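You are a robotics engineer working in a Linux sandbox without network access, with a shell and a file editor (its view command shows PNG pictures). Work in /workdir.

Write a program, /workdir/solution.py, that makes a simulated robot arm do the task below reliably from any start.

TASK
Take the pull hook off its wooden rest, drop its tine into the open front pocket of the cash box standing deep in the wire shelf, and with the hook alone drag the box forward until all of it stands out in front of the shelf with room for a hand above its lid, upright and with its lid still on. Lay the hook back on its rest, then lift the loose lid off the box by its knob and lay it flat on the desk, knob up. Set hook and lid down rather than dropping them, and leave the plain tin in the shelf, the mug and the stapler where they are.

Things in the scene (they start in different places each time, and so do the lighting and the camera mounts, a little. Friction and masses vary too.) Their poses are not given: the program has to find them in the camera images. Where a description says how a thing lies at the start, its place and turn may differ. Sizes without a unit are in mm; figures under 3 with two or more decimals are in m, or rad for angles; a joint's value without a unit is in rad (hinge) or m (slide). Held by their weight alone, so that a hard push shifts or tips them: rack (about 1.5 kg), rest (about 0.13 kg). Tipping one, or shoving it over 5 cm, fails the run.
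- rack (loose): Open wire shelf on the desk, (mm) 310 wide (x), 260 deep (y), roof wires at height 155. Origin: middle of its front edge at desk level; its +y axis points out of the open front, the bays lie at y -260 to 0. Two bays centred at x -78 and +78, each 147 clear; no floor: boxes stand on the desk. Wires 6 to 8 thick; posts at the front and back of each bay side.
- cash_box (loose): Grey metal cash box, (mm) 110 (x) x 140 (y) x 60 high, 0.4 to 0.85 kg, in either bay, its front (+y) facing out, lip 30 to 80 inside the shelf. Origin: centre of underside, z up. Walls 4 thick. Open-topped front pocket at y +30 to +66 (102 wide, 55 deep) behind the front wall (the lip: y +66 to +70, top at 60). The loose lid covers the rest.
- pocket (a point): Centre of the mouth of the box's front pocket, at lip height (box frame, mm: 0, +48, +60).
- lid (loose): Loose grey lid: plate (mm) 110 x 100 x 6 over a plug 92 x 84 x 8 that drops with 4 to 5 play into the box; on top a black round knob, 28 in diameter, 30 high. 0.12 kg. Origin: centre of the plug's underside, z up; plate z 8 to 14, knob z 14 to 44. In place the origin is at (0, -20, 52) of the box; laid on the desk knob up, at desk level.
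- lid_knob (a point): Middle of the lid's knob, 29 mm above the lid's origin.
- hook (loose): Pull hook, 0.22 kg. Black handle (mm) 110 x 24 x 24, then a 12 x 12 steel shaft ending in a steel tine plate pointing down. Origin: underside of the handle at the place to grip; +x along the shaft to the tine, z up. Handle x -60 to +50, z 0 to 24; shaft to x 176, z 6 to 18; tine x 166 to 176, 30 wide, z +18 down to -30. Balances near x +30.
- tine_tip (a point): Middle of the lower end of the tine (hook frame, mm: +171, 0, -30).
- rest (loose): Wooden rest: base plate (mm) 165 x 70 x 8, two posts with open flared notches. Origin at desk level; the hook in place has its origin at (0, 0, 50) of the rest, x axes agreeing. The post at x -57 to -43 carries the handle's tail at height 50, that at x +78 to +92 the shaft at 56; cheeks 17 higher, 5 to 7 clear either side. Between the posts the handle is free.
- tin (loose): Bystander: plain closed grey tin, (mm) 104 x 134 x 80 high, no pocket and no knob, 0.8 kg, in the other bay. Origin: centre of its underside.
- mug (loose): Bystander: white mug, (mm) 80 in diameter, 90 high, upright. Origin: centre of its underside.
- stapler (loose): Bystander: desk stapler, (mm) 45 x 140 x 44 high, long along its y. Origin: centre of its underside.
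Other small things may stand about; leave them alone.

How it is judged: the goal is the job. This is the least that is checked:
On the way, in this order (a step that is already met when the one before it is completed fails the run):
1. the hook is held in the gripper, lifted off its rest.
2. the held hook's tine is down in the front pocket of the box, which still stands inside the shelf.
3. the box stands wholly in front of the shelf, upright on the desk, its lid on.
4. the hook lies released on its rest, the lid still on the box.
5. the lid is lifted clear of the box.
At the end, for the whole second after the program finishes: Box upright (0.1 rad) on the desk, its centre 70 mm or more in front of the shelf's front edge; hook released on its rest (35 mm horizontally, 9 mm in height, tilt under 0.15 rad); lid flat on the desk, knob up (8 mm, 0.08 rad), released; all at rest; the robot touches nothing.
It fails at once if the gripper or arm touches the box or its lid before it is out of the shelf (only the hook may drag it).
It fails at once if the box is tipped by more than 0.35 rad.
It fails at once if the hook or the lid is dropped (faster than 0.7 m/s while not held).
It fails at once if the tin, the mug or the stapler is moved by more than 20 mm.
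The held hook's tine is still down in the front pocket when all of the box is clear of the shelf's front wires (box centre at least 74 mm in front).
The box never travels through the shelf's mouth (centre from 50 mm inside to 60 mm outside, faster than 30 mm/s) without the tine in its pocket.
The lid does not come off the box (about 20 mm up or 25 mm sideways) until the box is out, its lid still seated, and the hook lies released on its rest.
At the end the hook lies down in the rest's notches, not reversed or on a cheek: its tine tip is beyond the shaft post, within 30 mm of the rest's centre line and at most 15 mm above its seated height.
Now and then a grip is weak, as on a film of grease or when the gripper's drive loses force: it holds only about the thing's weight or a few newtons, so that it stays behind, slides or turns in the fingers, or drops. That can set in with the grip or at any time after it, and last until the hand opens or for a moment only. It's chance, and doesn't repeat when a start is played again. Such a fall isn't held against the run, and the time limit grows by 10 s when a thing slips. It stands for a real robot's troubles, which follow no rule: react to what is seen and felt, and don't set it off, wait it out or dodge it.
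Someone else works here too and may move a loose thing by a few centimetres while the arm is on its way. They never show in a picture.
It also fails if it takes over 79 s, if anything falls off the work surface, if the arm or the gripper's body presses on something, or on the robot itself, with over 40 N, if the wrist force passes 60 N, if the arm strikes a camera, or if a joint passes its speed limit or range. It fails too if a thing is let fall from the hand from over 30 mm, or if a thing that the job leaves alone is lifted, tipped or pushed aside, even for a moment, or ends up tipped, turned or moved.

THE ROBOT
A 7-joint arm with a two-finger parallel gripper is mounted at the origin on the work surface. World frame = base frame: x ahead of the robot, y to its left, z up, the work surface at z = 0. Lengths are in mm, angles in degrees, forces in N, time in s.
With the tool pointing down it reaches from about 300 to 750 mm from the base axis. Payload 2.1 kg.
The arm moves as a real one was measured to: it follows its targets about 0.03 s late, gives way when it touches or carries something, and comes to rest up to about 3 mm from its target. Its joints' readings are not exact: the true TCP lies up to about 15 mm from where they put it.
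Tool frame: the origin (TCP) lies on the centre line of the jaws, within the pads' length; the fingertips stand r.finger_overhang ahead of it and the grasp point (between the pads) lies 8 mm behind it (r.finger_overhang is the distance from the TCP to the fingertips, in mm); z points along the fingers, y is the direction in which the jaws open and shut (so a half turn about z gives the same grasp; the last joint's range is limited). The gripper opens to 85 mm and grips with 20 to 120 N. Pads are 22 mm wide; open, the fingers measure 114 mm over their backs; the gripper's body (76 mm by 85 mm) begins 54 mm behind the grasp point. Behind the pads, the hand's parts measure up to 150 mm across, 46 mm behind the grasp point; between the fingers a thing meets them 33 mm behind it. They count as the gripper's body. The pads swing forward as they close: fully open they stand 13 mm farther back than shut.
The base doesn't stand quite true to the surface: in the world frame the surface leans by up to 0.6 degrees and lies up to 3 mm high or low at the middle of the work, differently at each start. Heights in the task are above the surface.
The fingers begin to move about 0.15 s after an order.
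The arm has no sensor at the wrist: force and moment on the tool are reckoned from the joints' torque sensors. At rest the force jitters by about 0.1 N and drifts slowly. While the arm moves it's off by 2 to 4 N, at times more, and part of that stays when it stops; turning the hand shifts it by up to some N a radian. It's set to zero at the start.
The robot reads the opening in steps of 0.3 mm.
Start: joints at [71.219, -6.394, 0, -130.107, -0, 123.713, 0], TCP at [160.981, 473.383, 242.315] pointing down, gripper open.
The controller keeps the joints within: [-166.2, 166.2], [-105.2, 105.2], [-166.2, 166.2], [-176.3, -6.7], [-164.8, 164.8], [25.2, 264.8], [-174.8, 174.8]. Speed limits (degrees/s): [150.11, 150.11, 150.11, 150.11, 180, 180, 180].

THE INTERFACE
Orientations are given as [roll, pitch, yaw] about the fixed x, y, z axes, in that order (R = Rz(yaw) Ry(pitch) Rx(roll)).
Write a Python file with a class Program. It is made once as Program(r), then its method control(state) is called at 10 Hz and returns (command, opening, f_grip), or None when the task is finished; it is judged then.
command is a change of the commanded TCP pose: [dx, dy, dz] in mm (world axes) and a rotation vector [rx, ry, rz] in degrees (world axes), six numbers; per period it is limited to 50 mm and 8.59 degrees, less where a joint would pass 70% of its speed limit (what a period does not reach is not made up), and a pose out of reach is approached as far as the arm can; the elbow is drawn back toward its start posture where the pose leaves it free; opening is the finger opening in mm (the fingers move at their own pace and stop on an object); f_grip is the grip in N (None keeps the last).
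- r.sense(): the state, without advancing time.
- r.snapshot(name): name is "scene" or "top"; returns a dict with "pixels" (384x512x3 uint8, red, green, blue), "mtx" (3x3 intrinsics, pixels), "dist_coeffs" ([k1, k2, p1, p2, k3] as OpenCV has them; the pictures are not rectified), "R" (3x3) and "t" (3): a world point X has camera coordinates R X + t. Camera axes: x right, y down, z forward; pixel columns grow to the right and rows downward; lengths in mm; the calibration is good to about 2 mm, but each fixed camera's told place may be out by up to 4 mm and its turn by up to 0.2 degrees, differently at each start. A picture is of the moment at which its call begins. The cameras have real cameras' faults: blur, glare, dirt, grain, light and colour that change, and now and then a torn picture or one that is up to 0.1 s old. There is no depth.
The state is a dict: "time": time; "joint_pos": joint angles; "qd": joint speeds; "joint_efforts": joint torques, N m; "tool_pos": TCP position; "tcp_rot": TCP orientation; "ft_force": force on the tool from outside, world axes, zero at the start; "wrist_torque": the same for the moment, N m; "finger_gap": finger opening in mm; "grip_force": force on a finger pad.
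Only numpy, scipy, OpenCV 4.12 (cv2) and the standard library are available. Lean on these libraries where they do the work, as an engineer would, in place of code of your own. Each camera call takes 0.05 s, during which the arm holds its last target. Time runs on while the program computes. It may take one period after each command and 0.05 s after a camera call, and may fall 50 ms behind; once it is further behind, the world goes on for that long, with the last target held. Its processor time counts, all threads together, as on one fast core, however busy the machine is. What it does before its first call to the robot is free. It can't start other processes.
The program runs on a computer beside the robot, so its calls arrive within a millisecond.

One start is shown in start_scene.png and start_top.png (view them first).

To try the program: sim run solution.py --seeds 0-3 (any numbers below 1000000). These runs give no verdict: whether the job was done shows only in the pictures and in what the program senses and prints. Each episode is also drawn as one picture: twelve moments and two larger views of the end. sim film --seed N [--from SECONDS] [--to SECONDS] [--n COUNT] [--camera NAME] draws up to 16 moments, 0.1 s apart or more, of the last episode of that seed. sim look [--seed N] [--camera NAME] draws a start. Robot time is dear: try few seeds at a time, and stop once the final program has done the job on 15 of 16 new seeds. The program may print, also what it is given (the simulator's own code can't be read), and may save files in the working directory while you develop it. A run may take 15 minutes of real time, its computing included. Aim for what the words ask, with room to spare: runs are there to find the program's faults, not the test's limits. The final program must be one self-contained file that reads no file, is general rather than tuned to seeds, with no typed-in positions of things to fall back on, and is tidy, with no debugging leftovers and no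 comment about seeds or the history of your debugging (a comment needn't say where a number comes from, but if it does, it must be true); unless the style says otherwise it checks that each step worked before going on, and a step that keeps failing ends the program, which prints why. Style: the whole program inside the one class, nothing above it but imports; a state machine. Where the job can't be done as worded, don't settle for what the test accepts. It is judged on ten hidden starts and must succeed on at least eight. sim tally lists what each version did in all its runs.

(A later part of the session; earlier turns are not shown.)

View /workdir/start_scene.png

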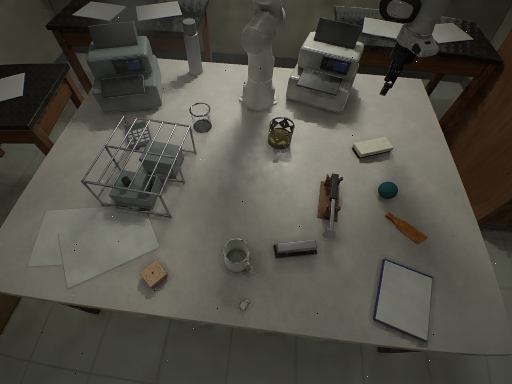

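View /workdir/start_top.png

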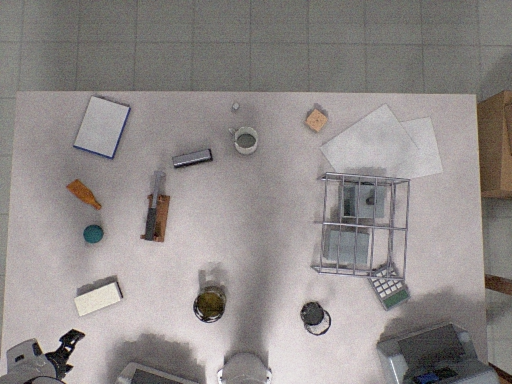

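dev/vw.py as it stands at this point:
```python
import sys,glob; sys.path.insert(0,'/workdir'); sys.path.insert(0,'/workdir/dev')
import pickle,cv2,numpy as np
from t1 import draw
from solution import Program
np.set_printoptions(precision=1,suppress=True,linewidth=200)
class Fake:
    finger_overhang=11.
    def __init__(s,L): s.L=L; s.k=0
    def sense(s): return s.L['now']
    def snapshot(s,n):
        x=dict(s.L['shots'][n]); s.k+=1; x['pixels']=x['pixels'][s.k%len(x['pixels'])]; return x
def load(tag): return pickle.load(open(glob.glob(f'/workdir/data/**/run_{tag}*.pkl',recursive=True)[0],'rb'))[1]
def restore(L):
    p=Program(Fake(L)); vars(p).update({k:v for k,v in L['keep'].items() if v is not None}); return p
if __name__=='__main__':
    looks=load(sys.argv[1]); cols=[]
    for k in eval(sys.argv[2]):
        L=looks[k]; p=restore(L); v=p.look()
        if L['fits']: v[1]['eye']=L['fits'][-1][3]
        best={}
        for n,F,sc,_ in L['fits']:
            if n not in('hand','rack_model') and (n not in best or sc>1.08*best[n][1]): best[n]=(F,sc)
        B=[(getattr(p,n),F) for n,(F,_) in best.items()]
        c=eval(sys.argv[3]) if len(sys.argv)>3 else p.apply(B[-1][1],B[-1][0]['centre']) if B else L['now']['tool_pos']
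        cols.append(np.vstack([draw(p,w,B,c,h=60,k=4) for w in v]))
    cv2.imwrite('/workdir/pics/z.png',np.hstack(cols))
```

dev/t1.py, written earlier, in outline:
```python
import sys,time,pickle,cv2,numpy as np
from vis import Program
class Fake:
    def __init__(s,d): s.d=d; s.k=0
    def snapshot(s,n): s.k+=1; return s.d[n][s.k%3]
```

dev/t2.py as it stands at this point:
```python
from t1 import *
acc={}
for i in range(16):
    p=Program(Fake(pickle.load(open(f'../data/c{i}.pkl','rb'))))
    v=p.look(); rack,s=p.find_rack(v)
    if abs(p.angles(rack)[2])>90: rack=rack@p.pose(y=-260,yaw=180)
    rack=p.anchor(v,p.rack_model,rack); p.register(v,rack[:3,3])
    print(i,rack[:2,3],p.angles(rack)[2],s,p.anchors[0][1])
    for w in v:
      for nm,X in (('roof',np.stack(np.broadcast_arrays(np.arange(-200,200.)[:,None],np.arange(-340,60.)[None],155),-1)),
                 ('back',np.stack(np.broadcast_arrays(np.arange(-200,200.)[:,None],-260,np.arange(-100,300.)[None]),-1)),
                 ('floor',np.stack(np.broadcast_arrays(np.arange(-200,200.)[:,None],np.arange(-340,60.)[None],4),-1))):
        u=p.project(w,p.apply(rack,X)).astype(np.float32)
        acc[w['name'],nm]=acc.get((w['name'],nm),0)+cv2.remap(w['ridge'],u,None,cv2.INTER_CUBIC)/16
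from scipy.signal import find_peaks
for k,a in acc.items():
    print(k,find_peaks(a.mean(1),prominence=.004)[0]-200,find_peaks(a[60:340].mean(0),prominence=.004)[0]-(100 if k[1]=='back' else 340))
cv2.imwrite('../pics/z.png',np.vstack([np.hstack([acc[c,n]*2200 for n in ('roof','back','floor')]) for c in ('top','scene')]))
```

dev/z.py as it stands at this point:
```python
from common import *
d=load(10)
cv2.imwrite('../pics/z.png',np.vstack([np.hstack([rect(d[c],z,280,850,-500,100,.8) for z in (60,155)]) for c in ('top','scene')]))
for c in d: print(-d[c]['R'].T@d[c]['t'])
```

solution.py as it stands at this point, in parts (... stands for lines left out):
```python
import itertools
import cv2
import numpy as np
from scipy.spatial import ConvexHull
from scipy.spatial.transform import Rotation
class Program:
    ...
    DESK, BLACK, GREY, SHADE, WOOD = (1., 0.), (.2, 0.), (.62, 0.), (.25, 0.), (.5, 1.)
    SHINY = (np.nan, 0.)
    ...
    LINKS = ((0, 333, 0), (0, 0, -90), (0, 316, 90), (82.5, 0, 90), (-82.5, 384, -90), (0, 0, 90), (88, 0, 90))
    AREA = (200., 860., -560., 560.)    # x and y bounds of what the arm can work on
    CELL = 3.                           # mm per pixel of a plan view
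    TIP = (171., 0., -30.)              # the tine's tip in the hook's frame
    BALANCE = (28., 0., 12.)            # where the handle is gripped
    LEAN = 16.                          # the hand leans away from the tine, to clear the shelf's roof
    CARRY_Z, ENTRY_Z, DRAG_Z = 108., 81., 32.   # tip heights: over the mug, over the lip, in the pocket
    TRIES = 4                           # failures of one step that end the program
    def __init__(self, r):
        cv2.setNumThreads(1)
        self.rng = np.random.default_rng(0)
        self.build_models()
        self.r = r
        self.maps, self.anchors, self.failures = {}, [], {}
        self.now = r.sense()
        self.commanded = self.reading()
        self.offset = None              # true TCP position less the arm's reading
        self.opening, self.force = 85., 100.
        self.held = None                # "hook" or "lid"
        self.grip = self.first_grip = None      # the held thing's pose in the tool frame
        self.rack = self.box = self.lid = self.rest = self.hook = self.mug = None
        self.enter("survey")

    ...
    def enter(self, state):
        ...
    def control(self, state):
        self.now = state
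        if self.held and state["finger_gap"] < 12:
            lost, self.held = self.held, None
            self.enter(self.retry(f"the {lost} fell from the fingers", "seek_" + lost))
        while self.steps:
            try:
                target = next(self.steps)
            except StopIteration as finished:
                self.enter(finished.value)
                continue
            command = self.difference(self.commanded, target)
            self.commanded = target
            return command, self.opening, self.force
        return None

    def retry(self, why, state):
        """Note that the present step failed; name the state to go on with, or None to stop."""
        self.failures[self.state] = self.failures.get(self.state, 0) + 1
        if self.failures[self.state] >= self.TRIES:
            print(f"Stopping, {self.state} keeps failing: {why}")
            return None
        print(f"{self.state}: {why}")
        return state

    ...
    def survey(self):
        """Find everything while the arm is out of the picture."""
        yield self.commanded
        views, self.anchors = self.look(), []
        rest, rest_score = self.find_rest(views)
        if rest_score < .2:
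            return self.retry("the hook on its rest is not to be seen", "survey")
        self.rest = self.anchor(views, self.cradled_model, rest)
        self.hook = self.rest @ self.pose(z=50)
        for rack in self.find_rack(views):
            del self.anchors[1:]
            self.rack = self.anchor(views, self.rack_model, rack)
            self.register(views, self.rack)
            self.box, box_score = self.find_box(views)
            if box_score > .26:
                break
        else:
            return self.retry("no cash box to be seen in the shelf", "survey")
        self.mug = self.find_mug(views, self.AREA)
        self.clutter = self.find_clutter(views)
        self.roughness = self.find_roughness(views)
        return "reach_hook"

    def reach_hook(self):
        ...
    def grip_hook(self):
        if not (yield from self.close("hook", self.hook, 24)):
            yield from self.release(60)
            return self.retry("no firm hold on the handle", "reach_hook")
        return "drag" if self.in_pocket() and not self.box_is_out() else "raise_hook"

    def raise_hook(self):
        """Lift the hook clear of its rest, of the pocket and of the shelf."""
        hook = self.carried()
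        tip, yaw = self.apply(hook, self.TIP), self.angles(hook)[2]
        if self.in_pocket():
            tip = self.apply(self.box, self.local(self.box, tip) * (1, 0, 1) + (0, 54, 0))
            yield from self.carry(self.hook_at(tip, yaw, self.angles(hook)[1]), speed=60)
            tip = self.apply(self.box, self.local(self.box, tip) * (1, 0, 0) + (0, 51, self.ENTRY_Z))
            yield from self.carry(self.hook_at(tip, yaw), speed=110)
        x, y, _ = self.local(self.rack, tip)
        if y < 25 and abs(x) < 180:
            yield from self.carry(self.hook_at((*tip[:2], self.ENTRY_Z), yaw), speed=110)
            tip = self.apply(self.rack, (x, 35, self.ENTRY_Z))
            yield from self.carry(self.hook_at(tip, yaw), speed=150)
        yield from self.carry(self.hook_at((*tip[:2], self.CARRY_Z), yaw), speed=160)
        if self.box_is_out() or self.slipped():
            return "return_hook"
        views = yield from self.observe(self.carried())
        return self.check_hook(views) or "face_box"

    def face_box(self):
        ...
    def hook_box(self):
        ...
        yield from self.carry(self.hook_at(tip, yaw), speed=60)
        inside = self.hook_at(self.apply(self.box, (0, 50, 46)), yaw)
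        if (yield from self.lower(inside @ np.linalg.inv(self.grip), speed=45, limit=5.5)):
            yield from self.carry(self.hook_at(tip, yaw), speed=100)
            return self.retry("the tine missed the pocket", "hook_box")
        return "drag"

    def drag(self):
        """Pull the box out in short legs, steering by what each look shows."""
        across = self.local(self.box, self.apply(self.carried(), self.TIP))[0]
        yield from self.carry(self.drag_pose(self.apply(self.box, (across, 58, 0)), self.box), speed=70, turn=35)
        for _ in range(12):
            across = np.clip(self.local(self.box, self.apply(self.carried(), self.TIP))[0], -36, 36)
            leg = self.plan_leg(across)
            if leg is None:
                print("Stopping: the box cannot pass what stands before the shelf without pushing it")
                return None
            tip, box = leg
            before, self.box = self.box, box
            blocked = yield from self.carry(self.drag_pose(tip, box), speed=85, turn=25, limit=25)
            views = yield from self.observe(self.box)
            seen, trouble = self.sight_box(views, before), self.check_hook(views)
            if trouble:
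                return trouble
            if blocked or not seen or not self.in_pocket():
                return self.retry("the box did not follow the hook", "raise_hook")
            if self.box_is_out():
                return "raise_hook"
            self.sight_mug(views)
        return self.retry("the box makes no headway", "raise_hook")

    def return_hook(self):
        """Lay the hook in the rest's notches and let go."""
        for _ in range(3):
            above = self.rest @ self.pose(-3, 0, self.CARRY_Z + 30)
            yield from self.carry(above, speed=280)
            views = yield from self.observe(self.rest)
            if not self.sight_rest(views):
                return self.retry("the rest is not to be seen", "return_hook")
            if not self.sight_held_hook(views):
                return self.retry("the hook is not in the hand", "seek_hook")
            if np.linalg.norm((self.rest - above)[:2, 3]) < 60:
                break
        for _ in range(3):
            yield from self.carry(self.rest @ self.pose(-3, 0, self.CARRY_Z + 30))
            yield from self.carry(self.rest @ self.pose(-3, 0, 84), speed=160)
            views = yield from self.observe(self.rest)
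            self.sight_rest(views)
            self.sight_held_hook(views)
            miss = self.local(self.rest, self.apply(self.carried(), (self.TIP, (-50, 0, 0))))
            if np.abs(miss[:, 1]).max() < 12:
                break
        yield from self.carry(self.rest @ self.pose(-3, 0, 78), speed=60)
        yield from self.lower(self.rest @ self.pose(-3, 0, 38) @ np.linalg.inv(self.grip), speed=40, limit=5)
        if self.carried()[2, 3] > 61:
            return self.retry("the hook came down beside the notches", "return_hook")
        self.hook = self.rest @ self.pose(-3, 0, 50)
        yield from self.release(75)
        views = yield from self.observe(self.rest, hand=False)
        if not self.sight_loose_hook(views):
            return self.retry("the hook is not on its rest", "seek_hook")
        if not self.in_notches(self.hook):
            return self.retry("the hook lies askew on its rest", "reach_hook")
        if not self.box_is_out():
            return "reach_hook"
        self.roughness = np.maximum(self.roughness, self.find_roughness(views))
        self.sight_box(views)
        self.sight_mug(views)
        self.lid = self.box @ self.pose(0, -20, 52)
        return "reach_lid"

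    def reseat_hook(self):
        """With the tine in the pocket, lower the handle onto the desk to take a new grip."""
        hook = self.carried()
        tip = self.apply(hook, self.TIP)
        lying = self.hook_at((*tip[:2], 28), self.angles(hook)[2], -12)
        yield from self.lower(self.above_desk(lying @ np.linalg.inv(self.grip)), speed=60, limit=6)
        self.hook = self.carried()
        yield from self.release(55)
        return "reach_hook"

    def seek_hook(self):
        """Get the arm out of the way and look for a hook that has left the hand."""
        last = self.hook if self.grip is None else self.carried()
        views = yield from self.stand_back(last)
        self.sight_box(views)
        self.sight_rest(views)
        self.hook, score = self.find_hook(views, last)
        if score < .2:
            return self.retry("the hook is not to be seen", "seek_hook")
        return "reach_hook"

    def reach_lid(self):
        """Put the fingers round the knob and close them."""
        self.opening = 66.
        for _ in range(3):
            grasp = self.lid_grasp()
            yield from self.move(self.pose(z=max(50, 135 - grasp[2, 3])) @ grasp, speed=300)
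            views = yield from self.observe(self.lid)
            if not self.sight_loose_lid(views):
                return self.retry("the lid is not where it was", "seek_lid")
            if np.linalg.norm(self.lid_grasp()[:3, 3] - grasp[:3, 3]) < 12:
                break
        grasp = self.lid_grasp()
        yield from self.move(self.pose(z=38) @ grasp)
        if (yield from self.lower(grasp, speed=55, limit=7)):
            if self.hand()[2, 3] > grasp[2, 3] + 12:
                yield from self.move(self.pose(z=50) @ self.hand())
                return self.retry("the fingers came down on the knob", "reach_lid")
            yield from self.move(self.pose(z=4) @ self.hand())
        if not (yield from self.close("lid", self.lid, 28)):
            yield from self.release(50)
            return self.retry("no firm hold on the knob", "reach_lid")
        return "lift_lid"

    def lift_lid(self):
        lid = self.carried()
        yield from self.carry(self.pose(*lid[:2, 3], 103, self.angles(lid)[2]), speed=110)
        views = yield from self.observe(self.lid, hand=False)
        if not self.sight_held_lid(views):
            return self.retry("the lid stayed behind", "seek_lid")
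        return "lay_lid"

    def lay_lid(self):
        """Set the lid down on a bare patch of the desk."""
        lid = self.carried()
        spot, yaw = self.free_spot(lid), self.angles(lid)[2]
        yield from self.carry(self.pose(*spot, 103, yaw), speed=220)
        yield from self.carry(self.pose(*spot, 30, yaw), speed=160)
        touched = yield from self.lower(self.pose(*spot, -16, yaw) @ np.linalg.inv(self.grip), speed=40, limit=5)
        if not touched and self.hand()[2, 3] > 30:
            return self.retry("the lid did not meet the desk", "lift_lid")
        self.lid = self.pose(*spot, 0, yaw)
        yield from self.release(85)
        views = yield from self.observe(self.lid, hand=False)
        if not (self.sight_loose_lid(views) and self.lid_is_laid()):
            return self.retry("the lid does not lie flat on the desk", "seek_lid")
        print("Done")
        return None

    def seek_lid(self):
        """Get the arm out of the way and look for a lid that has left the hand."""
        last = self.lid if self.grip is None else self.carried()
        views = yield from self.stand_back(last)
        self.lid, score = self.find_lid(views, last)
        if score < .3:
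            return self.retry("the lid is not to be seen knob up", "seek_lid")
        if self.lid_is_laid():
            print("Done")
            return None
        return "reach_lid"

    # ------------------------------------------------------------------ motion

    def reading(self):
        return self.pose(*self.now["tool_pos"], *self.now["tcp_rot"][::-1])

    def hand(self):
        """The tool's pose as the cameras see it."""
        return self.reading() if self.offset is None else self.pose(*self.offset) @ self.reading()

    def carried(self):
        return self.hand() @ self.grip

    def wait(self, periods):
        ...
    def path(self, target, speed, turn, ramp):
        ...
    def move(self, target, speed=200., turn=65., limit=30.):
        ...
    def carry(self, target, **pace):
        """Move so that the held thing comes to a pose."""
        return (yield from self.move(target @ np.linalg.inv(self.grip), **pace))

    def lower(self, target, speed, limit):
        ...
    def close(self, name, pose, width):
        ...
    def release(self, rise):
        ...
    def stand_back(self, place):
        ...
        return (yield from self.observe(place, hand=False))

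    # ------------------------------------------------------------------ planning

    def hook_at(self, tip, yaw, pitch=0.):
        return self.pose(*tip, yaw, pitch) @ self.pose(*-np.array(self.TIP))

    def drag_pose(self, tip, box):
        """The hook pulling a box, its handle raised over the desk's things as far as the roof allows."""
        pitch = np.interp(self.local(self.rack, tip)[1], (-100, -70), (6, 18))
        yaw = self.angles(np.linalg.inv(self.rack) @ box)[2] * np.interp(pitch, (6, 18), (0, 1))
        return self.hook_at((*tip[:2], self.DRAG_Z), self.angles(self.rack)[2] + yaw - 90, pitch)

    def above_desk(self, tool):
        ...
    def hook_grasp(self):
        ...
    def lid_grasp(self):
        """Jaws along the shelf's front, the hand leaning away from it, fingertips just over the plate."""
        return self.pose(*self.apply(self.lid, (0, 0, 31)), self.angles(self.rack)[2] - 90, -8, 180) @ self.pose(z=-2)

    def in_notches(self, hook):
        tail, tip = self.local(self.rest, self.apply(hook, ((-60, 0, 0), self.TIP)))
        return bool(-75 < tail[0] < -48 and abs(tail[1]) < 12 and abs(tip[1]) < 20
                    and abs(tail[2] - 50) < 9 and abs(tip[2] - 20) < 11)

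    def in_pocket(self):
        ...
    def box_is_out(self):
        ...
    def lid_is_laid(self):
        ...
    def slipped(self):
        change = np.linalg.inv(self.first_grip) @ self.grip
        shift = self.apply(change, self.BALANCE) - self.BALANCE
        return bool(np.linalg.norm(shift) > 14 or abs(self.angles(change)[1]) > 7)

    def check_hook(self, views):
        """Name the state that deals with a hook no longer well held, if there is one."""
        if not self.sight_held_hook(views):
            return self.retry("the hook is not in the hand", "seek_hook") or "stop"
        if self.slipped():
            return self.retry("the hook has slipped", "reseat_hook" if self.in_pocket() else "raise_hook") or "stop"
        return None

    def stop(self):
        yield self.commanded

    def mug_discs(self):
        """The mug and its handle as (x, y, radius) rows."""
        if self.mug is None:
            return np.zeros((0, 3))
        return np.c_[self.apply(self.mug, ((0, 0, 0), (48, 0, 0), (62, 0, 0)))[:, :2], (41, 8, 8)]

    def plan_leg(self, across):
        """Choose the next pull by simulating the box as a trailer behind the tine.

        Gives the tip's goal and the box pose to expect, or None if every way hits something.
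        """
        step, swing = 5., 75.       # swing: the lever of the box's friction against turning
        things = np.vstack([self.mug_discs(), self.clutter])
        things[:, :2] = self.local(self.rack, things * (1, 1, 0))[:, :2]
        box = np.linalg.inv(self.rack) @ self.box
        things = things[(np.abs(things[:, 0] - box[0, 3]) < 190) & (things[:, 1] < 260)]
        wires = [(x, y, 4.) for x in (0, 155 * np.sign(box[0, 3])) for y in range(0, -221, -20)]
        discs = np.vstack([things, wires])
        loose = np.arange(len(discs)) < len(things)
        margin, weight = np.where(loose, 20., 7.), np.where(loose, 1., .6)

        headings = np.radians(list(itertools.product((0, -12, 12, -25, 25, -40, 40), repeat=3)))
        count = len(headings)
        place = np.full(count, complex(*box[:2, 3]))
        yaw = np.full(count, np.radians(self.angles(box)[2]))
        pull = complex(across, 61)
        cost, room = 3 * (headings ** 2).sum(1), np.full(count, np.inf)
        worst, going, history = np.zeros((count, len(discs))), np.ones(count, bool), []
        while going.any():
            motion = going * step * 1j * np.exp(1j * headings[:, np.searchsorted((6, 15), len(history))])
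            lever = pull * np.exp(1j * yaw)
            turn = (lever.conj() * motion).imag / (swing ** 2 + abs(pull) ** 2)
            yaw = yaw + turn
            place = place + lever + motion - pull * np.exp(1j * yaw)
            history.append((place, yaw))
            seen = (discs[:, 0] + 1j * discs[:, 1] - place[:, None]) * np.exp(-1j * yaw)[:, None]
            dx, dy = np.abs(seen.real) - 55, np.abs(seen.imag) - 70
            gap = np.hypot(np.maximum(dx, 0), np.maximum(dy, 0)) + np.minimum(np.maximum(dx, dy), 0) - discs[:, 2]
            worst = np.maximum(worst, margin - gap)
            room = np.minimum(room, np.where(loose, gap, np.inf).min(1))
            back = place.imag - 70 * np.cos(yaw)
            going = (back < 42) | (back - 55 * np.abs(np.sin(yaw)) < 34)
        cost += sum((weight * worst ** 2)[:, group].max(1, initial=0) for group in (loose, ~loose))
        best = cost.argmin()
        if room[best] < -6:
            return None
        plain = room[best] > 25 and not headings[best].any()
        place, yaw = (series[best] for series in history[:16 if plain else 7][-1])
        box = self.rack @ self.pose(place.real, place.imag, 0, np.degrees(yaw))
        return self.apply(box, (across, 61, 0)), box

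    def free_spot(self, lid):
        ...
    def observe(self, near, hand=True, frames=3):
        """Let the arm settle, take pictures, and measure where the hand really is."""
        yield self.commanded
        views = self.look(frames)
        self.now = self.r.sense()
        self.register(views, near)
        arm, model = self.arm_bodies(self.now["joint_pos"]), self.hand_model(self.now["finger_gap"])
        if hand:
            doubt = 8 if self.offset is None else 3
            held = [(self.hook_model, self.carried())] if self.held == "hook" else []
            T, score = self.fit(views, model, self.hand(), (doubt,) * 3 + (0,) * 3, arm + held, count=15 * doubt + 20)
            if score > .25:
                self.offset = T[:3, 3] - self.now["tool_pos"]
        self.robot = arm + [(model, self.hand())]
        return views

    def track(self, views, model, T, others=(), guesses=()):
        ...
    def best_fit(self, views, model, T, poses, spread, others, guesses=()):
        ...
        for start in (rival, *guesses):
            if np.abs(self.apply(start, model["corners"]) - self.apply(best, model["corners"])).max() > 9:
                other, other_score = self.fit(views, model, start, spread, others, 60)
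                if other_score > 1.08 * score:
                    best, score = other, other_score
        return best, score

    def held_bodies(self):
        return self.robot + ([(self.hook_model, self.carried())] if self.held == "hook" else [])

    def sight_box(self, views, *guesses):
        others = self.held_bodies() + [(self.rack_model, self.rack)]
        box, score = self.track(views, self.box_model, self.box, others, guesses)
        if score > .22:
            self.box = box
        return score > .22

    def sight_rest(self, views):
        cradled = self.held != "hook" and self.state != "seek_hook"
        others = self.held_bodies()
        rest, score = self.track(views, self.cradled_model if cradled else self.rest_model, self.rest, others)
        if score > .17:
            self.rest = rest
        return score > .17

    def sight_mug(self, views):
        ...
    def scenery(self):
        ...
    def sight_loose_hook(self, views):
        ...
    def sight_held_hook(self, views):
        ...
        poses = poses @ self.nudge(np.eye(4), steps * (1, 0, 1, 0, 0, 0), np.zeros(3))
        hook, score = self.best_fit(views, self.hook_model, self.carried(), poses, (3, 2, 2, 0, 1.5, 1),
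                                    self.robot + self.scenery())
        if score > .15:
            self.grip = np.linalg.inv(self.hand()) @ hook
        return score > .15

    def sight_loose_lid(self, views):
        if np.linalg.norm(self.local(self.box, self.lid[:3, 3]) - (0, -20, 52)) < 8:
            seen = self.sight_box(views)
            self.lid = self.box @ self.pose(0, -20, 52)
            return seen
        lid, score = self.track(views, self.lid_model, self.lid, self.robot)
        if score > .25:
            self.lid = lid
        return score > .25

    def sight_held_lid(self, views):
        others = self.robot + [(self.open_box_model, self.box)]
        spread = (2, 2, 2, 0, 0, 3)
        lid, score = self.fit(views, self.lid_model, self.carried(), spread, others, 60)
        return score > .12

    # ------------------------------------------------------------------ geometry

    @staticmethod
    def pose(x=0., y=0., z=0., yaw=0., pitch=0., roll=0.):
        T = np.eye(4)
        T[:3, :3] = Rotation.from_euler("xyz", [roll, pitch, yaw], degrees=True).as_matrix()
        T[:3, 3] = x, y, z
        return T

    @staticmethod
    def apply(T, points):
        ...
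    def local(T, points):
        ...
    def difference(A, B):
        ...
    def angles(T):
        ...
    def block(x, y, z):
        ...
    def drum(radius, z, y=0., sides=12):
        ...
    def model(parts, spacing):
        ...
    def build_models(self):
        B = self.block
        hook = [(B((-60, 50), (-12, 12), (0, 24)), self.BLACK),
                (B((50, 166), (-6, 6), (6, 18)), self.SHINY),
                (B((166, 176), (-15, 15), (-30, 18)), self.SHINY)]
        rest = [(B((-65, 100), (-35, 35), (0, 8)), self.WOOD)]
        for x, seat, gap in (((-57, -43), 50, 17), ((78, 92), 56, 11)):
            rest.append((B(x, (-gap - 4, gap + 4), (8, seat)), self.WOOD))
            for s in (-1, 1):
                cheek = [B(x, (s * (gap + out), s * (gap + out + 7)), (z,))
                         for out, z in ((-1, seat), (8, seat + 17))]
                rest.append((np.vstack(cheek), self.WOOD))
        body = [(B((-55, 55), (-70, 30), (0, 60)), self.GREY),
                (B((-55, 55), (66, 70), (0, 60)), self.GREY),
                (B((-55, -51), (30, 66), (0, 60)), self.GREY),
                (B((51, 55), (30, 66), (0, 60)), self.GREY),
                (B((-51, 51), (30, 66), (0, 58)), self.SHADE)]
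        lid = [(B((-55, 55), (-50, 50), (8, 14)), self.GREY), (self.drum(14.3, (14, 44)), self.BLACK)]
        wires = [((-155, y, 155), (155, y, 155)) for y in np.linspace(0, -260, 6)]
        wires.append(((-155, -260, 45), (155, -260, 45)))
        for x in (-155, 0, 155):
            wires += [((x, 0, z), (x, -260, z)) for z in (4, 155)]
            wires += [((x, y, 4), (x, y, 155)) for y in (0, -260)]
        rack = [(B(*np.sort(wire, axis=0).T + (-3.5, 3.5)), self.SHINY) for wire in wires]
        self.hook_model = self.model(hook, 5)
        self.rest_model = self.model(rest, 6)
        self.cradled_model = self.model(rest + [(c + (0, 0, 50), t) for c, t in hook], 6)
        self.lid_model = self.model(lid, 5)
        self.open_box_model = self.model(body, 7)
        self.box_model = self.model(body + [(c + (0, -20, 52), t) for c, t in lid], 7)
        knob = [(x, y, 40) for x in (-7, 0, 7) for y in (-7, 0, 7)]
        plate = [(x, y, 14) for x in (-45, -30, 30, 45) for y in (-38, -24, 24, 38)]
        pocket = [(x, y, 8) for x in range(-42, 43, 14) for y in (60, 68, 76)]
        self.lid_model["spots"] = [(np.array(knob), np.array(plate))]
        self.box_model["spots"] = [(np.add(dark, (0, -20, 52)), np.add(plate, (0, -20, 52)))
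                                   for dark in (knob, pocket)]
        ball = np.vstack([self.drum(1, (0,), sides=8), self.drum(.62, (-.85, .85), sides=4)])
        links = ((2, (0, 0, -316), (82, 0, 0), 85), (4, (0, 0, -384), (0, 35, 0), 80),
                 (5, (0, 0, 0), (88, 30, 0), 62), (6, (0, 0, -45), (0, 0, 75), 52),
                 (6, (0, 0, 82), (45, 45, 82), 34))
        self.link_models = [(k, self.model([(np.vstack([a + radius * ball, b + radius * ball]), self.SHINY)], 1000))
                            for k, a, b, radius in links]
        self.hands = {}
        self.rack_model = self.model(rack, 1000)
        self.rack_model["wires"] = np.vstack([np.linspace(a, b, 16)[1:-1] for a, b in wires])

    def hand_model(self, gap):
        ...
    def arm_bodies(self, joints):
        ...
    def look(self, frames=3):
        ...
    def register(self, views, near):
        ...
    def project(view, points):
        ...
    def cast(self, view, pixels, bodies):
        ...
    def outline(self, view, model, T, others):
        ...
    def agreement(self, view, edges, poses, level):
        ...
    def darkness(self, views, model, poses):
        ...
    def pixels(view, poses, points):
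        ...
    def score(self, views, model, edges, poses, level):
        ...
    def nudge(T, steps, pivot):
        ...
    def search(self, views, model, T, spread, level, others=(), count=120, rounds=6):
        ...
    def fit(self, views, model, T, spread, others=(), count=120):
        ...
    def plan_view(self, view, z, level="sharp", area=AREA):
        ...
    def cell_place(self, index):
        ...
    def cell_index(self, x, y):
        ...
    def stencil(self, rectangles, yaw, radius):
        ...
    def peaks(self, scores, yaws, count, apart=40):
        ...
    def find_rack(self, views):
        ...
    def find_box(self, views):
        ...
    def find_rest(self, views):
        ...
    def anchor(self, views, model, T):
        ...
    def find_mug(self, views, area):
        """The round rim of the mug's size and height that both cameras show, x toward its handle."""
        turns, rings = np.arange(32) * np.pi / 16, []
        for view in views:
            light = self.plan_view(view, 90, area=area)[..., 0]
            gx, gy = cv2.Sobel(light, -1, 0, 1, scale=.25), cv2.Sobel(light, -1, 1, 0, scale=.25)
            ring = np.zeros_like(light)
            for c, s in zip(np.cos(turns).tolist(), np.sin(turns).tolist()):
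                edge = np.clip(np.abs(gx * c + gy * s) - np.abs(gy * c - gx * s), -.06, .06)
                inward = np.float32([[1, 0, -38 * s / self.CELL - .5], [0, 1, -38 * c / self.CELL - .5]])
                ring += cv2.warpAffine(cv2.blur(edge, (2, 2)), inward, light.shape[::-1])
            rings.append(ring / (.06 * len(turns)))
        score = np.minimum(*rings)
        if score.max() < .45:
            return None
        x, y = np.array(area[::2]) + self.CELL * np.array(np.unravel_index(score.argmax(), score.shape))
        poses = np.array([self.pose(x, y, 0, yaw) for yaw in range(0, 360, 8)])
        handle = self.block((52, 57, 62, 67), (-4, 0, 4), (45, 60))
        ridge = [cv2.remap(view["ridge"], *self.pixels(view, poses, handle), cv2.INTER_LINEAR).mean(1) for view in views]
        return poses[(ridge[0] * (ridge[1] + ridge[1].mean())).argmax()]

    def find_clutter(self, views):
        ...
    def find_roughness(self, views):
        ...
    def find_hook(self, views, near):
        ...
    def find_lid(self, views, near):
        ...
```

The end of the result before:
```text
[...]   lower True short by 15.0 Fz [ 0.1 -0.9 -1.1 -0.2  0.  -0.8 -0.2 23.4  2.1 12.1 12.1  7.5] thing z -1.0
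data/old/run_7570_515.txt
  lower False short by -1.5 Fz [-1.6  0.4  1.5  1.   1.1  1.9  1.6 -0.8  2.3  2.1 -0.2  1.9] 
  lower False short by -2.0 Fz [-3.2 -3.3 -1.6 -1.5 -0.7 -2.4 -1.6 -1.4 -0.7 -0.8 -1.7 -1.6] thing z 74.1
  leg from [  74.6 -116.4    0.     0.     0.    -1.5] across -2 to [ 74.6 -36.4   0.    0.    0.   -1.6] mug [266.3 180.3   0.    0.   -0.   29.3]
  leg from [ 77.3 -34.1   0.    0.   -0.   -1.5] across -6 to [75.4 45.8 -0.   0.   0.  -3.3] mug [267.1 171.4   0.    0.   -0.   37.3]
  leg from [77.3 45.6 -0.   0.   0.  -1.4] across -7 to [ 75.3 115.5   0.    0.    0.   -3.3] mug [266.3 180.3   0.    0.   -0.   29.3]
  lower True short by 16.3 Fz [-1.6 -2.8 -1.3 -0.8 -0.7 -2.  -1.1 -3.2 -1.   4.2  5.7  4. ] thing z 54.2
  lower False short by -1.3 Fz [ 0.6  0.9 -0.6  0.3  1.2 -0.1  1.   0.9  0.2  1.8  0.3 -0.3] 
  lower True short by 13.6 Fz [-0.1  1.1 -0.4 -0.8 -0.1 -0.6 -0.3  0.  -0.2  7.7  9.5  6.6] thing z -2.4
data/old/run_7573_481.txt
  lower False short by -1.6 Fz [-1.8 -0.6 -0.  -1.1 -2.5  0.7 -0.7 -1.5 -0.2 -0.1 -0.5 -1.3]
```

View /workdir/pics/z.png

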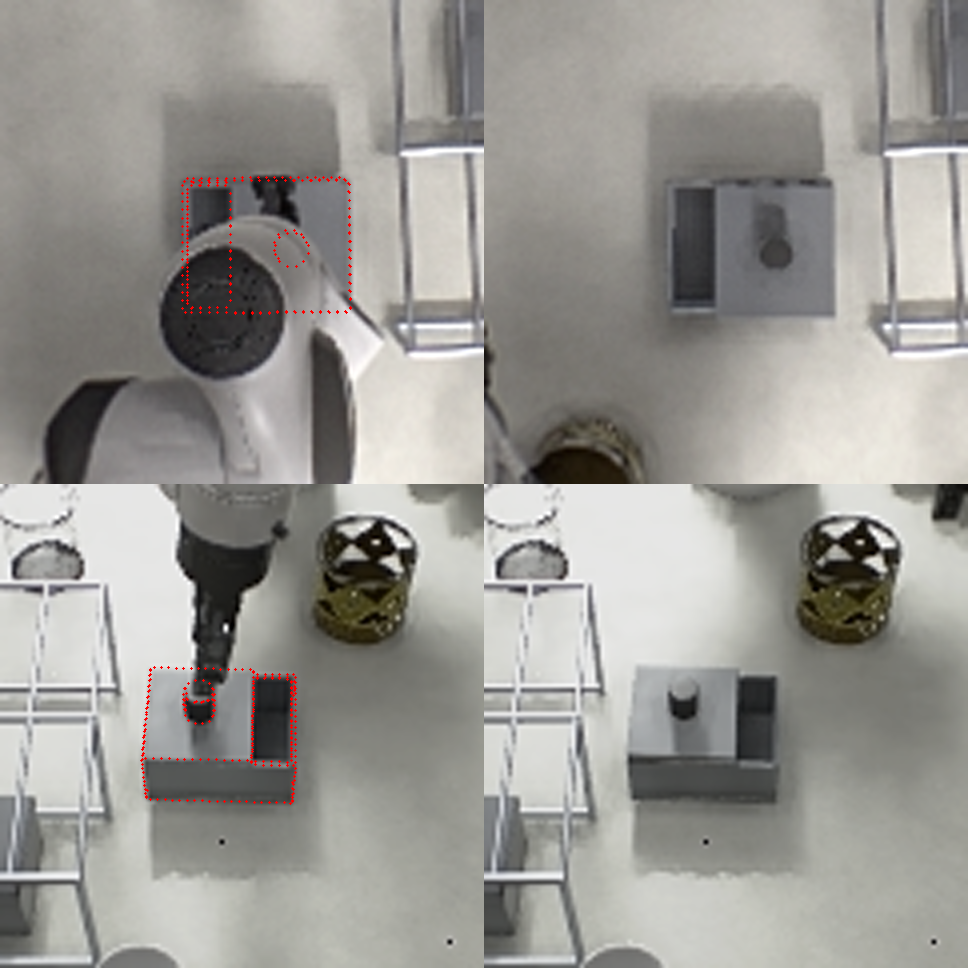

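```bash
cd /workdir; mv data/run_* data/old; cat > dev/ed.py <<'E'
P='/workdir/solution.py'
s=open(P).read()
def rep(a,b):
    global s
    assert s.count(a)==1,(s.count(a),a)
    s=s.replace(a,b)
def fn(name,new):
    """replace a method"""
    global s
    import re
    a=s.index('    def %s('%name); m=re.search(r'\n    (def |@|# -----)',s[a+5:])
    b=a+5+m.start()+1 if m else len(s)
    s=s[:a]+(new.strip('\n')+('\n\n' if m else '\n') if new else '')+s[b:]
def save(): open(P,'w').write(s)
E
cat > dev/e1.py <<'E'
from ed import *
rep('''        self.rack = self.box = self.lid = self.rest = self.hook = self.mug = None
''','''        self.gripped_at = None          # the commanded pose at which the fingers closed
        self.weak = self.bumped = self.lane_blocked = False
        self.rack = self.box = self.lid = self.rest = self.hook = self.mug = None
        self.first_views = self.clutter = self.roughness = self.robot = None
''')
rep('''        if self.held and state["finger_gap"] < 12:
            lost, self.held = self.held, None
            self.enter(self.retry(f"the {lost} fell from the fingers", "seek_" + lost))
''','''        self.watch()
''')
rep('''    def retry(''','''    def watch(self):
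        """Break off the present state if the hand has lost its load, grown weak or struck something."""
        thing = "hook" if self.lid is None else "lid"
        if self.held and self.now["finger_gap"] < 12:
            self.held = None
            self.enter(self.retry(f"the {thing} has left the fingers", "seek_" + thing))
        elif self.held and not self.weak and not self.firm():
            self.weak = True
            self.enter(self.retry(f"the grip on the {thing} has grown weak", "steady"))
        elif self.bumped:
            self.bumped = False
            self.enter(self.retry("the hand met a large force", "steady" if self.held else "seek_" + thing))

    def retry(''')
rep('''        self.mug = self.find_mug(views, self.AREA)
''','''        self.first_views = views
        self.mug = self.find_mug(views, self.AREA)
''')
rep('''        if not (yield from self.close("hook", self.hook, 24)):
            yield from self.release(60)
            return self.retry("no firm hold on the handle", "reach_hook")
''','''        if not (yield from self.close("hook", self.hook, 24, 100)):
            yield from self.release(55)
            return self.retry("no firm hold on the handle", "reach_hook" if self.in_notches(self.hook) else "seek_hook")
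        if self.quarter_turns(self.hook):
            return "right_hook"
''')
rep('if self.box_is_out() or self.slipped():','if self.box_is_out() or self.slipped() or self.lane_blocked:')
fn('drag','''
    def drag(self):
        """Pull the box out in short legs, steering by what each look shows."""
        across = self.local(self.box, self.apply(self.carried(), self.TIP))[0]
        yield from self.carry(self.drag_pose(self.apply(self.box, (across, 58, 0)), self.box), speed=70, turn=35)
        for _ in range(12):
            across = np.clip(self.local(self.box, self.apply(self.carried(), self.TIP))[0], -36, 36)
            leg = self.plan_leg(across)
            if not leg:
                self.lane_blocked = True
                return "raise_hook"
            self.box = leg[len(leg) // 2]       # the best guess, should the pull be broken off
            yield from self.carry(self.drag_pose(self.apply(leg[-1], (across, 61, 0)), leg[-1]), speed=85, turn=25)
            self.box = leg[-1]
            views = yield from self.observe(self.box)
            seen, trouble = self.sight_box(views, leg[0]), self.check_hook(views)
            if trouble:
                return trouble
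            if not seen or not self.in_pocket():
                return self.retry("the box did not follow the hook", "raise_hook")
            if self.box_is_out():
                return "raise_hook"
            self.sight_mug(views)
        return self.retry("the box makes no headway", "raise_hook")
''')
fn('return_hook','''
    def return_hook(self):
        """Lay the hook in the rest's notches and let go."""
        for height in (self.CARRY_Z + 30, 84):
            yield from self.carry(self.rest @ self.pose(-3, 0, self.carried()[2, 3].clip(self.CARRY_Z + 30)), speed=280)
            yield from self.carry(self.rest @ self.pose(-3, 0, height), speed=160)
            views = yield from self.observe(self.rest)
            if not self.sight_held_hook(views):
                return self.retry("the hook is not in the hand", "seek_hook")
            if not self.sight_rest(views):
                return self.retry("the rest is not to be seen", "return_hook")
        yield from self.carry(self.rest @ self.pose(-3, 0, 82), speed=80)
        yield from self.set_down(self.rest @ self.pose(-3, 0, 50))
        if self.carried()[2, 3] > 62:
            yield from self.move(self.pose(z=70) @ self.hand())
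            return self.retry("the hook came down beside the notches", "return_hook")
        self.hook = self.rest @ self.pose(-3, 0, 50)
        yield from self.release(75)
        views = yield from self.observe(self.rest, hand=False)
        if not (self.sight_loose_hook(views) and self.in_notches(self.hook)):
            return self.retry("the hook does not lie in the notches", "seek_hook")
        return self.after_hook(views)

    def after_hook(self, views):
        """Name the state that follows once the hook lies on its rest."""
        self.sight_box(views)
        self.sight_mug(views)
        if self.lane_blocked:
            print("Stopping: the box cannot pass what stands before the shelf without pushing it")
            return None
        if not self.box_is_out():
            return "reach_hook"
        self.roughness = np.maximum(self.roughness, self.find_roughness(views))
        self.lid = self.box @ self.pose(0, -20, 52)
        return "reach_lid"
''')
rep("self.rest @ self.pose(-3, 0, self.carried()[2, 3].clip(self.CARRY_Z + 30))","self.rest @ self.pose(-3, 0, self.CARRY_Z + 30)")
fn('reseat_hook','''
    def steady(self):
        """Stop, and see how the load sits; one that has barely left its place is put back."""
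        thing = self.held
        if np.linalg.norm((self.commanded - self.gripped_at)[:3, 3]) < 30:
            yield from self.move(self.pose(*self.offset) @ self.gripped_at, speed=100)
            yield from self.release(55)
            return "reach_" + thing
        views = yield from self.observe(self.carried())
        if thing == "lid":
            return "lift_lid" if self.sight_held_lid(views) else "seek_lid"
        if self.quarter_turns(self.carried()):
            return "right_hook"
        self.sight_box(views)
        return self.check_hook(views) or ("drag" if self.in_pocket() and not self.box_is_out() else "raise_hook")

    def reseat_hook(self):
        """With the tine in the pocket, lower the handle onto the desk to take a new grip."""
        across = self.local(self.box, self.apply(self.carried(), self.TIP))[0]
        lying = self.hook_at(self.apply(self.box, (across, 52, 29)), self.angles(self.carried())[2], -13)
        yield from self.lower(self.above_desk(lying @ np.linalg.inv(self.grip)), speed=60, limit=6)
        return "seek_hook"

    def right_hook(self):
        """Lay a hook that was picked up on its side or back on the rest, tilted so that it rolls over."""
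        turns = self.quarter_turns(self.carried())
        yield from self.move(self.pose(z=max(0., 150 - self.hand()[2, 3])) @ self.hand())
        yield from self.carry(self.rolled(self.rest @ self.pose(-3, 0, 135), 90 * turns), speed=250)
        views = yield from self.observe(self.rest)
        self.sight_held_hook(views)
        self.sight_rest(views)
        roll = 90 * turns - 52 * np.sign(turns)
        yield from self.carry(self.rolled(self.rest @ self.pose(-3, 0, 105), roll), turn=40)
        yield from self.carry(self.rolled(self.rest @ self.pose(-3, 0, 82), roll))
        yield from self.set_down(self.rolled(self.rest @ self.pose(-3, 0, 54), roll))
        self.hook = self.rest @ self.pose(z=50)
        self.held, self.grip, self.opening = None, None, 56.
        yield from self.wait(5)
        yield from self.move(self.hand() @ self.pose(z=-60), speed=120)
        return "seek_hook"
''')
fn('seek_hook','''
    def seek_hook(self):
        """Get the arm out of the way and look for a hook that has left the hand."""
        if self.grip is not None:
            self.hook = self.carried()
        views = yield from self.stand_back(self.hook)
        self.sight_box(views)
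        self.sight_rest(views)
        hook, score = self.find_hook(views)
        if score < .22:
            return self.retry("the hook is not to be seen", "seek_hook")
        self.hook = hook
        return self.after_hook(views) if self.in_notches(hook) else "reach_hook"
''')
rep('self.close("lid", self.lid, 28)','self.close("lid", self.lid, 28, 60)')
fn('lift_lid','''
    def lift_lid(self):
        lid = self.carried()
        yield from self.carry(self.pose(*lid[:2, 3], 100, self.angles(lid)[2]), speed=110)
        views = yield from self.observe(self.lid, hand=False)
        if not self.sight_held_lid(views):
            return self.retry("the lid stayed behind", "seek_lid")
        return "lay_lid"
''')
fn('lay_lid','''
    def lay_lid(self):
        """Set the lid down on a bare patch of the desk."""
        lid = self.carried()
        spot, yaw = self.free_spot(lid), self.angles(lid)[2]
        yield from self.carry(self.pose(*spot, 100, yaw), speed=220)
        yield from self.carry(self.pose(*spot, 40, yaw), speed=160)
        views = yield from self.observe(self.carried())
        if not self.sight_held_lid(views):
            return self.retry("the lid is not in the hand", "seek_lid")
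        yield from self.set_down(self.pose(*spot, 0, yaw))
        if self.carried()[2, 3] > 12:
            return self.retry("the lid came down on something", "lift_lid")
        self.lid = self.pose(*self.carried()[:2, 3], 0, yaw)
        yield from self.release(85)
        views = yield from self.observe(self.lid, hand=False)
        if not self.sight_loose_lid(views):
            return self.retry("the lid does not lie flat on the desk", "seek_lid")
        return "finish"
''')
fn('seek_lid','''
    def seek_lid(self):
        """Get the arm out of the way and look for a lid that has left the hand."""
        if self.grip is not None:
            self.lid = self.carried()
        views = yield from self.stand_back(self.lid)
        lid, score = self.find_lid(views)
        if score < .3:
            return self.retry("the lid is not to be seen knob up", "seek_lid")
        self.lid = lid
        return "finish" if self.lid_is_laid() else "reach_lid"

    def finish(self):
        print("Done: the box is out, the hook is on its rest and the lid lies on the desk")
        yield self.commanded

    def stop(self):
        yield self.commanded
''')
a=s_=None
import ed
i=ed.s.rindex('    def stop(self)'); ed.s=ed.s[:i]+ed.s[ed.s.index('    def mug_discs'):]
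rep('''            print(f"Stopping, {self.state} keeps failing: {why}")
            return None''','''            print(f"Stopping, {self.state} keeps failing: {why}")
            return "stop"''')
rep("name the state to go on with, or None to stop.","name the state to go on with.")
ed.s=ed.s.replace(') or "stop"',')')
fn('move','''
    def move(self, target, speed=200., turn=65.):
        """Move the tool to a pose; a large force makes it give way and is reported to watch()."""
        for _ in range(3):
            calm = self.now["ft_force"]
            for T in self.path(target, speed, turn, 4):
                yield T
                if np.linalg.norm(self.now["ft_force"] - calm) > 24:
                    self.bumped = True
                    yield self.reading()
            yield self.commanded
            lag = self.difference(self.reading(), self.commanded)
            if np.linalg.norm(lag[:3]) < 9 and np.linalg.norm(lag[3:]) < 2:
                break
            # The controller has dropped part of the way, so go on from where the arm is.
            yield from self.wait(2)
            self.commanded = self.reading()
''')
rep("        return (yield from self.move(target @ np.linalg.inv(self.grip), **pace))","        yield from self.move(target @ np.linalg.inv(self.grip), **pace)")
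fn('close','''
    def set_down(self, pose):
        """Lower the held thing to where it should come to rest, the last bit slowly, until it is borne."""
        tool = pose @ np.linalg.inv(self.grip)
        if not (yield from self.lower(self.pose(z=13) @ tool, speed=50, limit=6)):
            yield from self.lower(self.pose(z=-12) @ tool, speed=20, limit=4.5)

    def firm(self):
        return self.now["grip_force"] > self.force / 2

    def close(self, name, pose, width, force):
        """Close on a thing; gives True if the fingers stop at its width and press firmly."""
        self.opening, self.force = 0., force
        for _ in range(12):
            gap = self.now["finger_gap"]
            yield self.commanded
            if gap < width + 12 and abs(self.now["finger_gap"] - gap) < .5:
                break
        if abs(self.now["finger_gap"] - width) > 5 or not self.firm():
            return False
        self.grip = self.first_grip = np.linalg.inv(self.hand()) @ pose
        self.held, self.weak, self.gripped_at = name, False, self.commanded
        return True
''')
rep('''    def drag_pose(''','''    def rolled(self, hook, roll):
        """A hook pose turned about the axis of its handle."""
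        return hook @ self.pose(z=12, roll=roll) @ self.pose(z=-12)

    def quarter_turns(self, hook):
        """0 for a hook with its tine down, 1 or -1 for one on its side, 2 or -2 for one on its back."""
        return int(round(self.angles(hook)[0] / 90))

    def drag_pose(''')
rep('''        return self.pose(*self.apply(self.lid, (0, 0, 31)), self.angles(self.rack)[2] - 90, -8, 180) @ self.pose(z=-2)
''','''        tilt = self.lid @ self.pose(yaw=self.angles(self.rack)[2] - 90 - self.angles(self.lid)[2])
        return tilt @ self.pose(z=32, pitch=-8, roll=180)
''')
rep('''and abs(tail[2] - 50) < 9 and abs(tip[2] - 20) < 11)''','''and abs(tail[2] - 50) < 9 and abs(tip[2] - 20) < 11 and hook[2, 2] > .95)''')
rep("return bool(np.linalg.norm(shift) > 14 or","return bool(not self.firm() or np.linalg.norm(shift) > 14 or")
rep("Gives the tip's goal and the box pose to expect, or None if every way hits something.","Gives the box poses to expect along it: none if every way hits something.")
rep('''            return None
        plain''','''            return []
        plain''')
rep('''        place, yaw = (series[best] for series in history[:16 if plain else 7][-1])
        box = self.rack @ self.pose(place.real, place.imag, 0, np.degrees(yaw))
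        return self.apply(box, (across, 61, 0)), box
''','''        return [self.rack @ self.pose(place[best].real, place[best].imag, 0, np.degrees(yaw[best]))
                for place, yaw in history[:16 if plain else 7]]
''')
rep('''            held = [(self.hook_model, self.carried())] if self.held == "hook" else []
''','''            held = self.load()
''')
fn('held_bodies','''
    def load(self):
        return [(getattr(self, self.held + "_model"), self.carried())] if self.held else []
''')
ed.s=ed.s.replace("self.held_bodies()","self.robot + self.load()")
fn('sight_loose_lid','''
    def sight_loose_lid(self, views):
        if np.linalg.norm(self.local(self.box, self.lid[:3, 3]) - (0, -20, 52)) < 3:
            seen = self.sight_box(views)
            self.lid = self.box @ self.pose(0, -20, 52)
            return seen
        lid, score = self.fit(views, self.lid_model, self.lid, (6, 6, 0, 0, 0, 4), self.robot)
        if score > .25:
            self.lid = lid
        return score > .25
''')
fn('sight_held_lid','''
    def sight_held_lid(self, views):
        """Measure how the lid hangs in the fingers: it can slide down and swing between the pads."""
        grid = itertools.product([0], [0], range(-20, 1, 5), range(-20, 21, 10), range(-20, 21, 10), [0])
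        poses = self.nudge(self.carried(), np.array(list(grid), float), np.array((0, 0, 35.)))
        lid, score = self.best_fit(views, self.lid_model, self.carried(), poses, (3, 3, 2, 0, 0, 3),
                                   self.robot + [(self.open_box_model, self.box)])
        if score > .2:
            self.grip = np.linalg.inv(self.hand()) @ lid
        return score > .2
''')
fn('find_hook','''
    def find_hook(self, views):
        """Look for the hook on its rest, and wherever a dark bar has appeared near its last place."""
        others = self.robot + self.scenery()
        starts = [self.rolled(self.rest @ self.pose(z=50), roll) for roll in (0, 90, -90, 180)]
        yaws = np.arange(-90, 90, 10.)
        bars = [self.stencil([((-52, 52), (-9, 9))], yaw, 66)
                - self.stencil([((-52, 52), (-30, -20)), ((-52, 52), (20, 30))], yaw, 66) for yaw in yaws]
        near = np.zeros(self.roughness.shape, np.float32)
        cv2.circle(near, self.cell_index(*self.hook[:2, 3])[::-1], int(260 / self.CELL), 1, -1)
        grid = itertools.product((-8, 0, 8), (-4, 0, 4), (-8, 0, 8), [0], range(-24, 17, 8), (-5, 0, 5))
        steps, ranked = np.array(list(grid), float), []
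        for z in (20, 50):
            darker = sum(np.clip(self.plan_view(first, z)[..., 0] - self.plan_view(view, z)[..., 0], 0, .8)
                         for first, view in zip(self.first_views, views))
            scores = np.array([near * cv2.filter2D(darker, -1, bar) for bar in bars])
            for x, y, yaw in self.peaks(scores, yaws, 3):
                for flip, roll in itertools.product((0, 180), (0, 90, -90, 180)):
                    level = self.pose(x, y, z - 2, yaw + flip) @ self.pose(5, 0, -12)
                    poses = self.nudge(level, steps, np.array((-5., 0, 12))) @ self.rolled(np.eye(4), roll)
                    edges = [[e[::2] for e in self.outline(view, self.hook_model, self.rolled(level, roll), ())]
                             for view in views]
                    score = self.score(views, self.hook_model, edges, poses, "soft")
                    ranked.append((score.max(), poses[score.argmax()]))
        fits = [self.fit(views, self.hook_model, T, (4, 3, 0, 0, 0, 1.5), others, 40) for T in starts]
        fits = [(T, 1.15 * score) for T, score in fits]
        for _, T in sorted(ranked, key=lambda f: -f[0])[:5]:
            fits.append(self.fit(views, self.hook_model, T, (4, 4, 4, 3, 3, 3), others))
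        return max(fits, key=lambda f: f[1])
''')
fn('find_lid','''
    def find_lid(self, views):
        """Look for the lid knob up: seated on the box, flat on the desk, or askew on or against the box."""
        others = self.robot + [(self.open_box_model, self.box)]
        seated = self.box @ self.pose(0, -20, 52)
        fits = [(seated, 1.1 * self.fit(views, self.lid_model, seated, (2, 2, 0, 0, 0, 2), others, 40)[1])]
        for z, reach in ((0, 160), (28, 110), (58, 70)):
            T = self.pose(*self.lid[:2, 3], z, self.angles(self.lid)[2])
            span = range(-reach, reach + 1, 8)
            steps = np.array(list(itertools.product(span, span, [0], [0], [0], (-30, -15, 0, 15, 30))), float)
            poses = self.nudge(T, steps, np.zeros(3))
            edges = [[e[::3] for e in self.outline(view, self.lid_model, T, ())] for view in views]
            T = poses[self.score(views, self.lid_model, edges, poses, "soft").argmax()]
            if z == 0:
                flat, score = self.fit(views, self.lid_model, T, (5, 5, 0, 0, 0, 8), others)
                fits.append((flat, 1.1 * score))
            T, _ = self.search(views, self.lid_model, T, (10, 10, 10, 16, 16, 10), "soft", others, 250)
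            fits.append(self.fit(views, self.lid_model, T, (3, 3, 3, 4, 4, 4), others))
        return max(fits, key=lambda f: f[1])
''')
rep('''        poses = np.array([self.pose(x, y, 0, yaw) for yaw in range(0, 360, 8)])
''','''        x, y = self.search(views, self.rim_model, self.pose(x, y), (4, 4, 0, 0, 0, 0), "ridge", count=40)[0][:2, 3]
        poses = np.array([self.pose(x, y, 0, yaw) for yaw in range(0, 360, 8)])
''')
rep('''        self.hands = {}
''','''        self.rim_model = dict(wires=self.drum(38, (90,), sides=32), centre=np.zeros(3))
        self.hands = {}
''')
save()
E
cd dev; python3 e1.py; python3 - <<'E'
s=open('wrap.txt').read()
s=s.replace("x and s.f(I@x[1])","x and s.f(I@x[-1])")
open('wrap.txt','w').write(s)
E
cat > t5.py <<'E'
from vw import *
import t1
ims=[]
for i in (10,16,31,32,46,6,2,45,11,53,35,14):
    f=t1.Fake(pickle.load(open(f'../data/c{i}.pkl','rb'))); f.sense=lambda f=f:f.d['state']
    p=Program(f); p.control(f.sense()); p.control(f.sense()); I=np.linalg.inv(p.rack)
    v=p.first_views; m=p.mug; b=I@p.box
    box0=p.box; path=[]
    for k in range(12):
        leg=p.plan_leg(0)
        if not leg: path.append('X'); break
        p.box=leg[-1]; B=I@p.box; path.append(np.r_[B[:2,3],p.angles(B)[2]].round())
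        if p.box_is_out(): break
    print(i,(I@m)[:2,3],round(p.angles(I@m)[2]),len(p.clutter),*path)
    col=[]
    for w in v:
        h,k=40,4; c=p.project(w,p.apply(m,[0,0,45])).round(); im=draw(p,w,[],p.apply(m,[0,0,45]),h=h,k=k)[:320,:320].copy()
        for X,cl in ((p.apply(m,np.vstack([p.rim_model['wires'],[[60,0,55]]])),(0,0,255)),(p.clutter*(1,1,3),(0,255,0))):
          for u in p.project(w,X): cv2.circle(im,tuple(map(int,((u-c+h+.5)*k-.5).round())),1,cl,-1)
        col.append(im)
    ims.append(np.vstack(col))
cv2.imwrite('../pics/z.png',np.vstack([np.hstack(ims[:6]),np.hstack(ims[6:])]))
E
python3 t5.py
```

View /workdir/pics/z.png

```text
Traceback (most recent call last):
  File "/workdir/dev/t5.py", line 6, in <module>
    p=Program(f); p.control(f.sense()); p.control(f.sense()); I=np.linalg.inv(p.rack)
                                        ~~~~~~~~~^^^^^^^^^^^
  File "/workdir/solution.py", line 60, in control
    target = next(self.steps)
  File "/workdir/solution.py", line 121, in reach_hook
    grasp = self.hook_grasp()
  File "/workdir/solution.py", line 516, in hook_grasp
    return self.above_desk(self.pose(*self.apply(self.hook, self.BALANCE), yaw, -lean, 180) @ self.pose(z=8))
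           ~~~~~~~~~~~~~~~^^^^^^^^^^^^^^^^^^^^^^^^^^^^^^^^^^^^^^^^^^^^^^^^^^^^^^^^^^^^^^^^^^^^^^^^^^^^^^^^^^^
  File "/workdir/solution.py", line 510, in above_desk
    corners = self.apply(tool, self.block((-11, 11), (-20, 20), (self.r.finger_overhang,)))
                                                                 ^^^^^^^^^^^^^^^^^^^^^^
AttributeError: 'Fake' object has no attribute 'finger_overhang'
```

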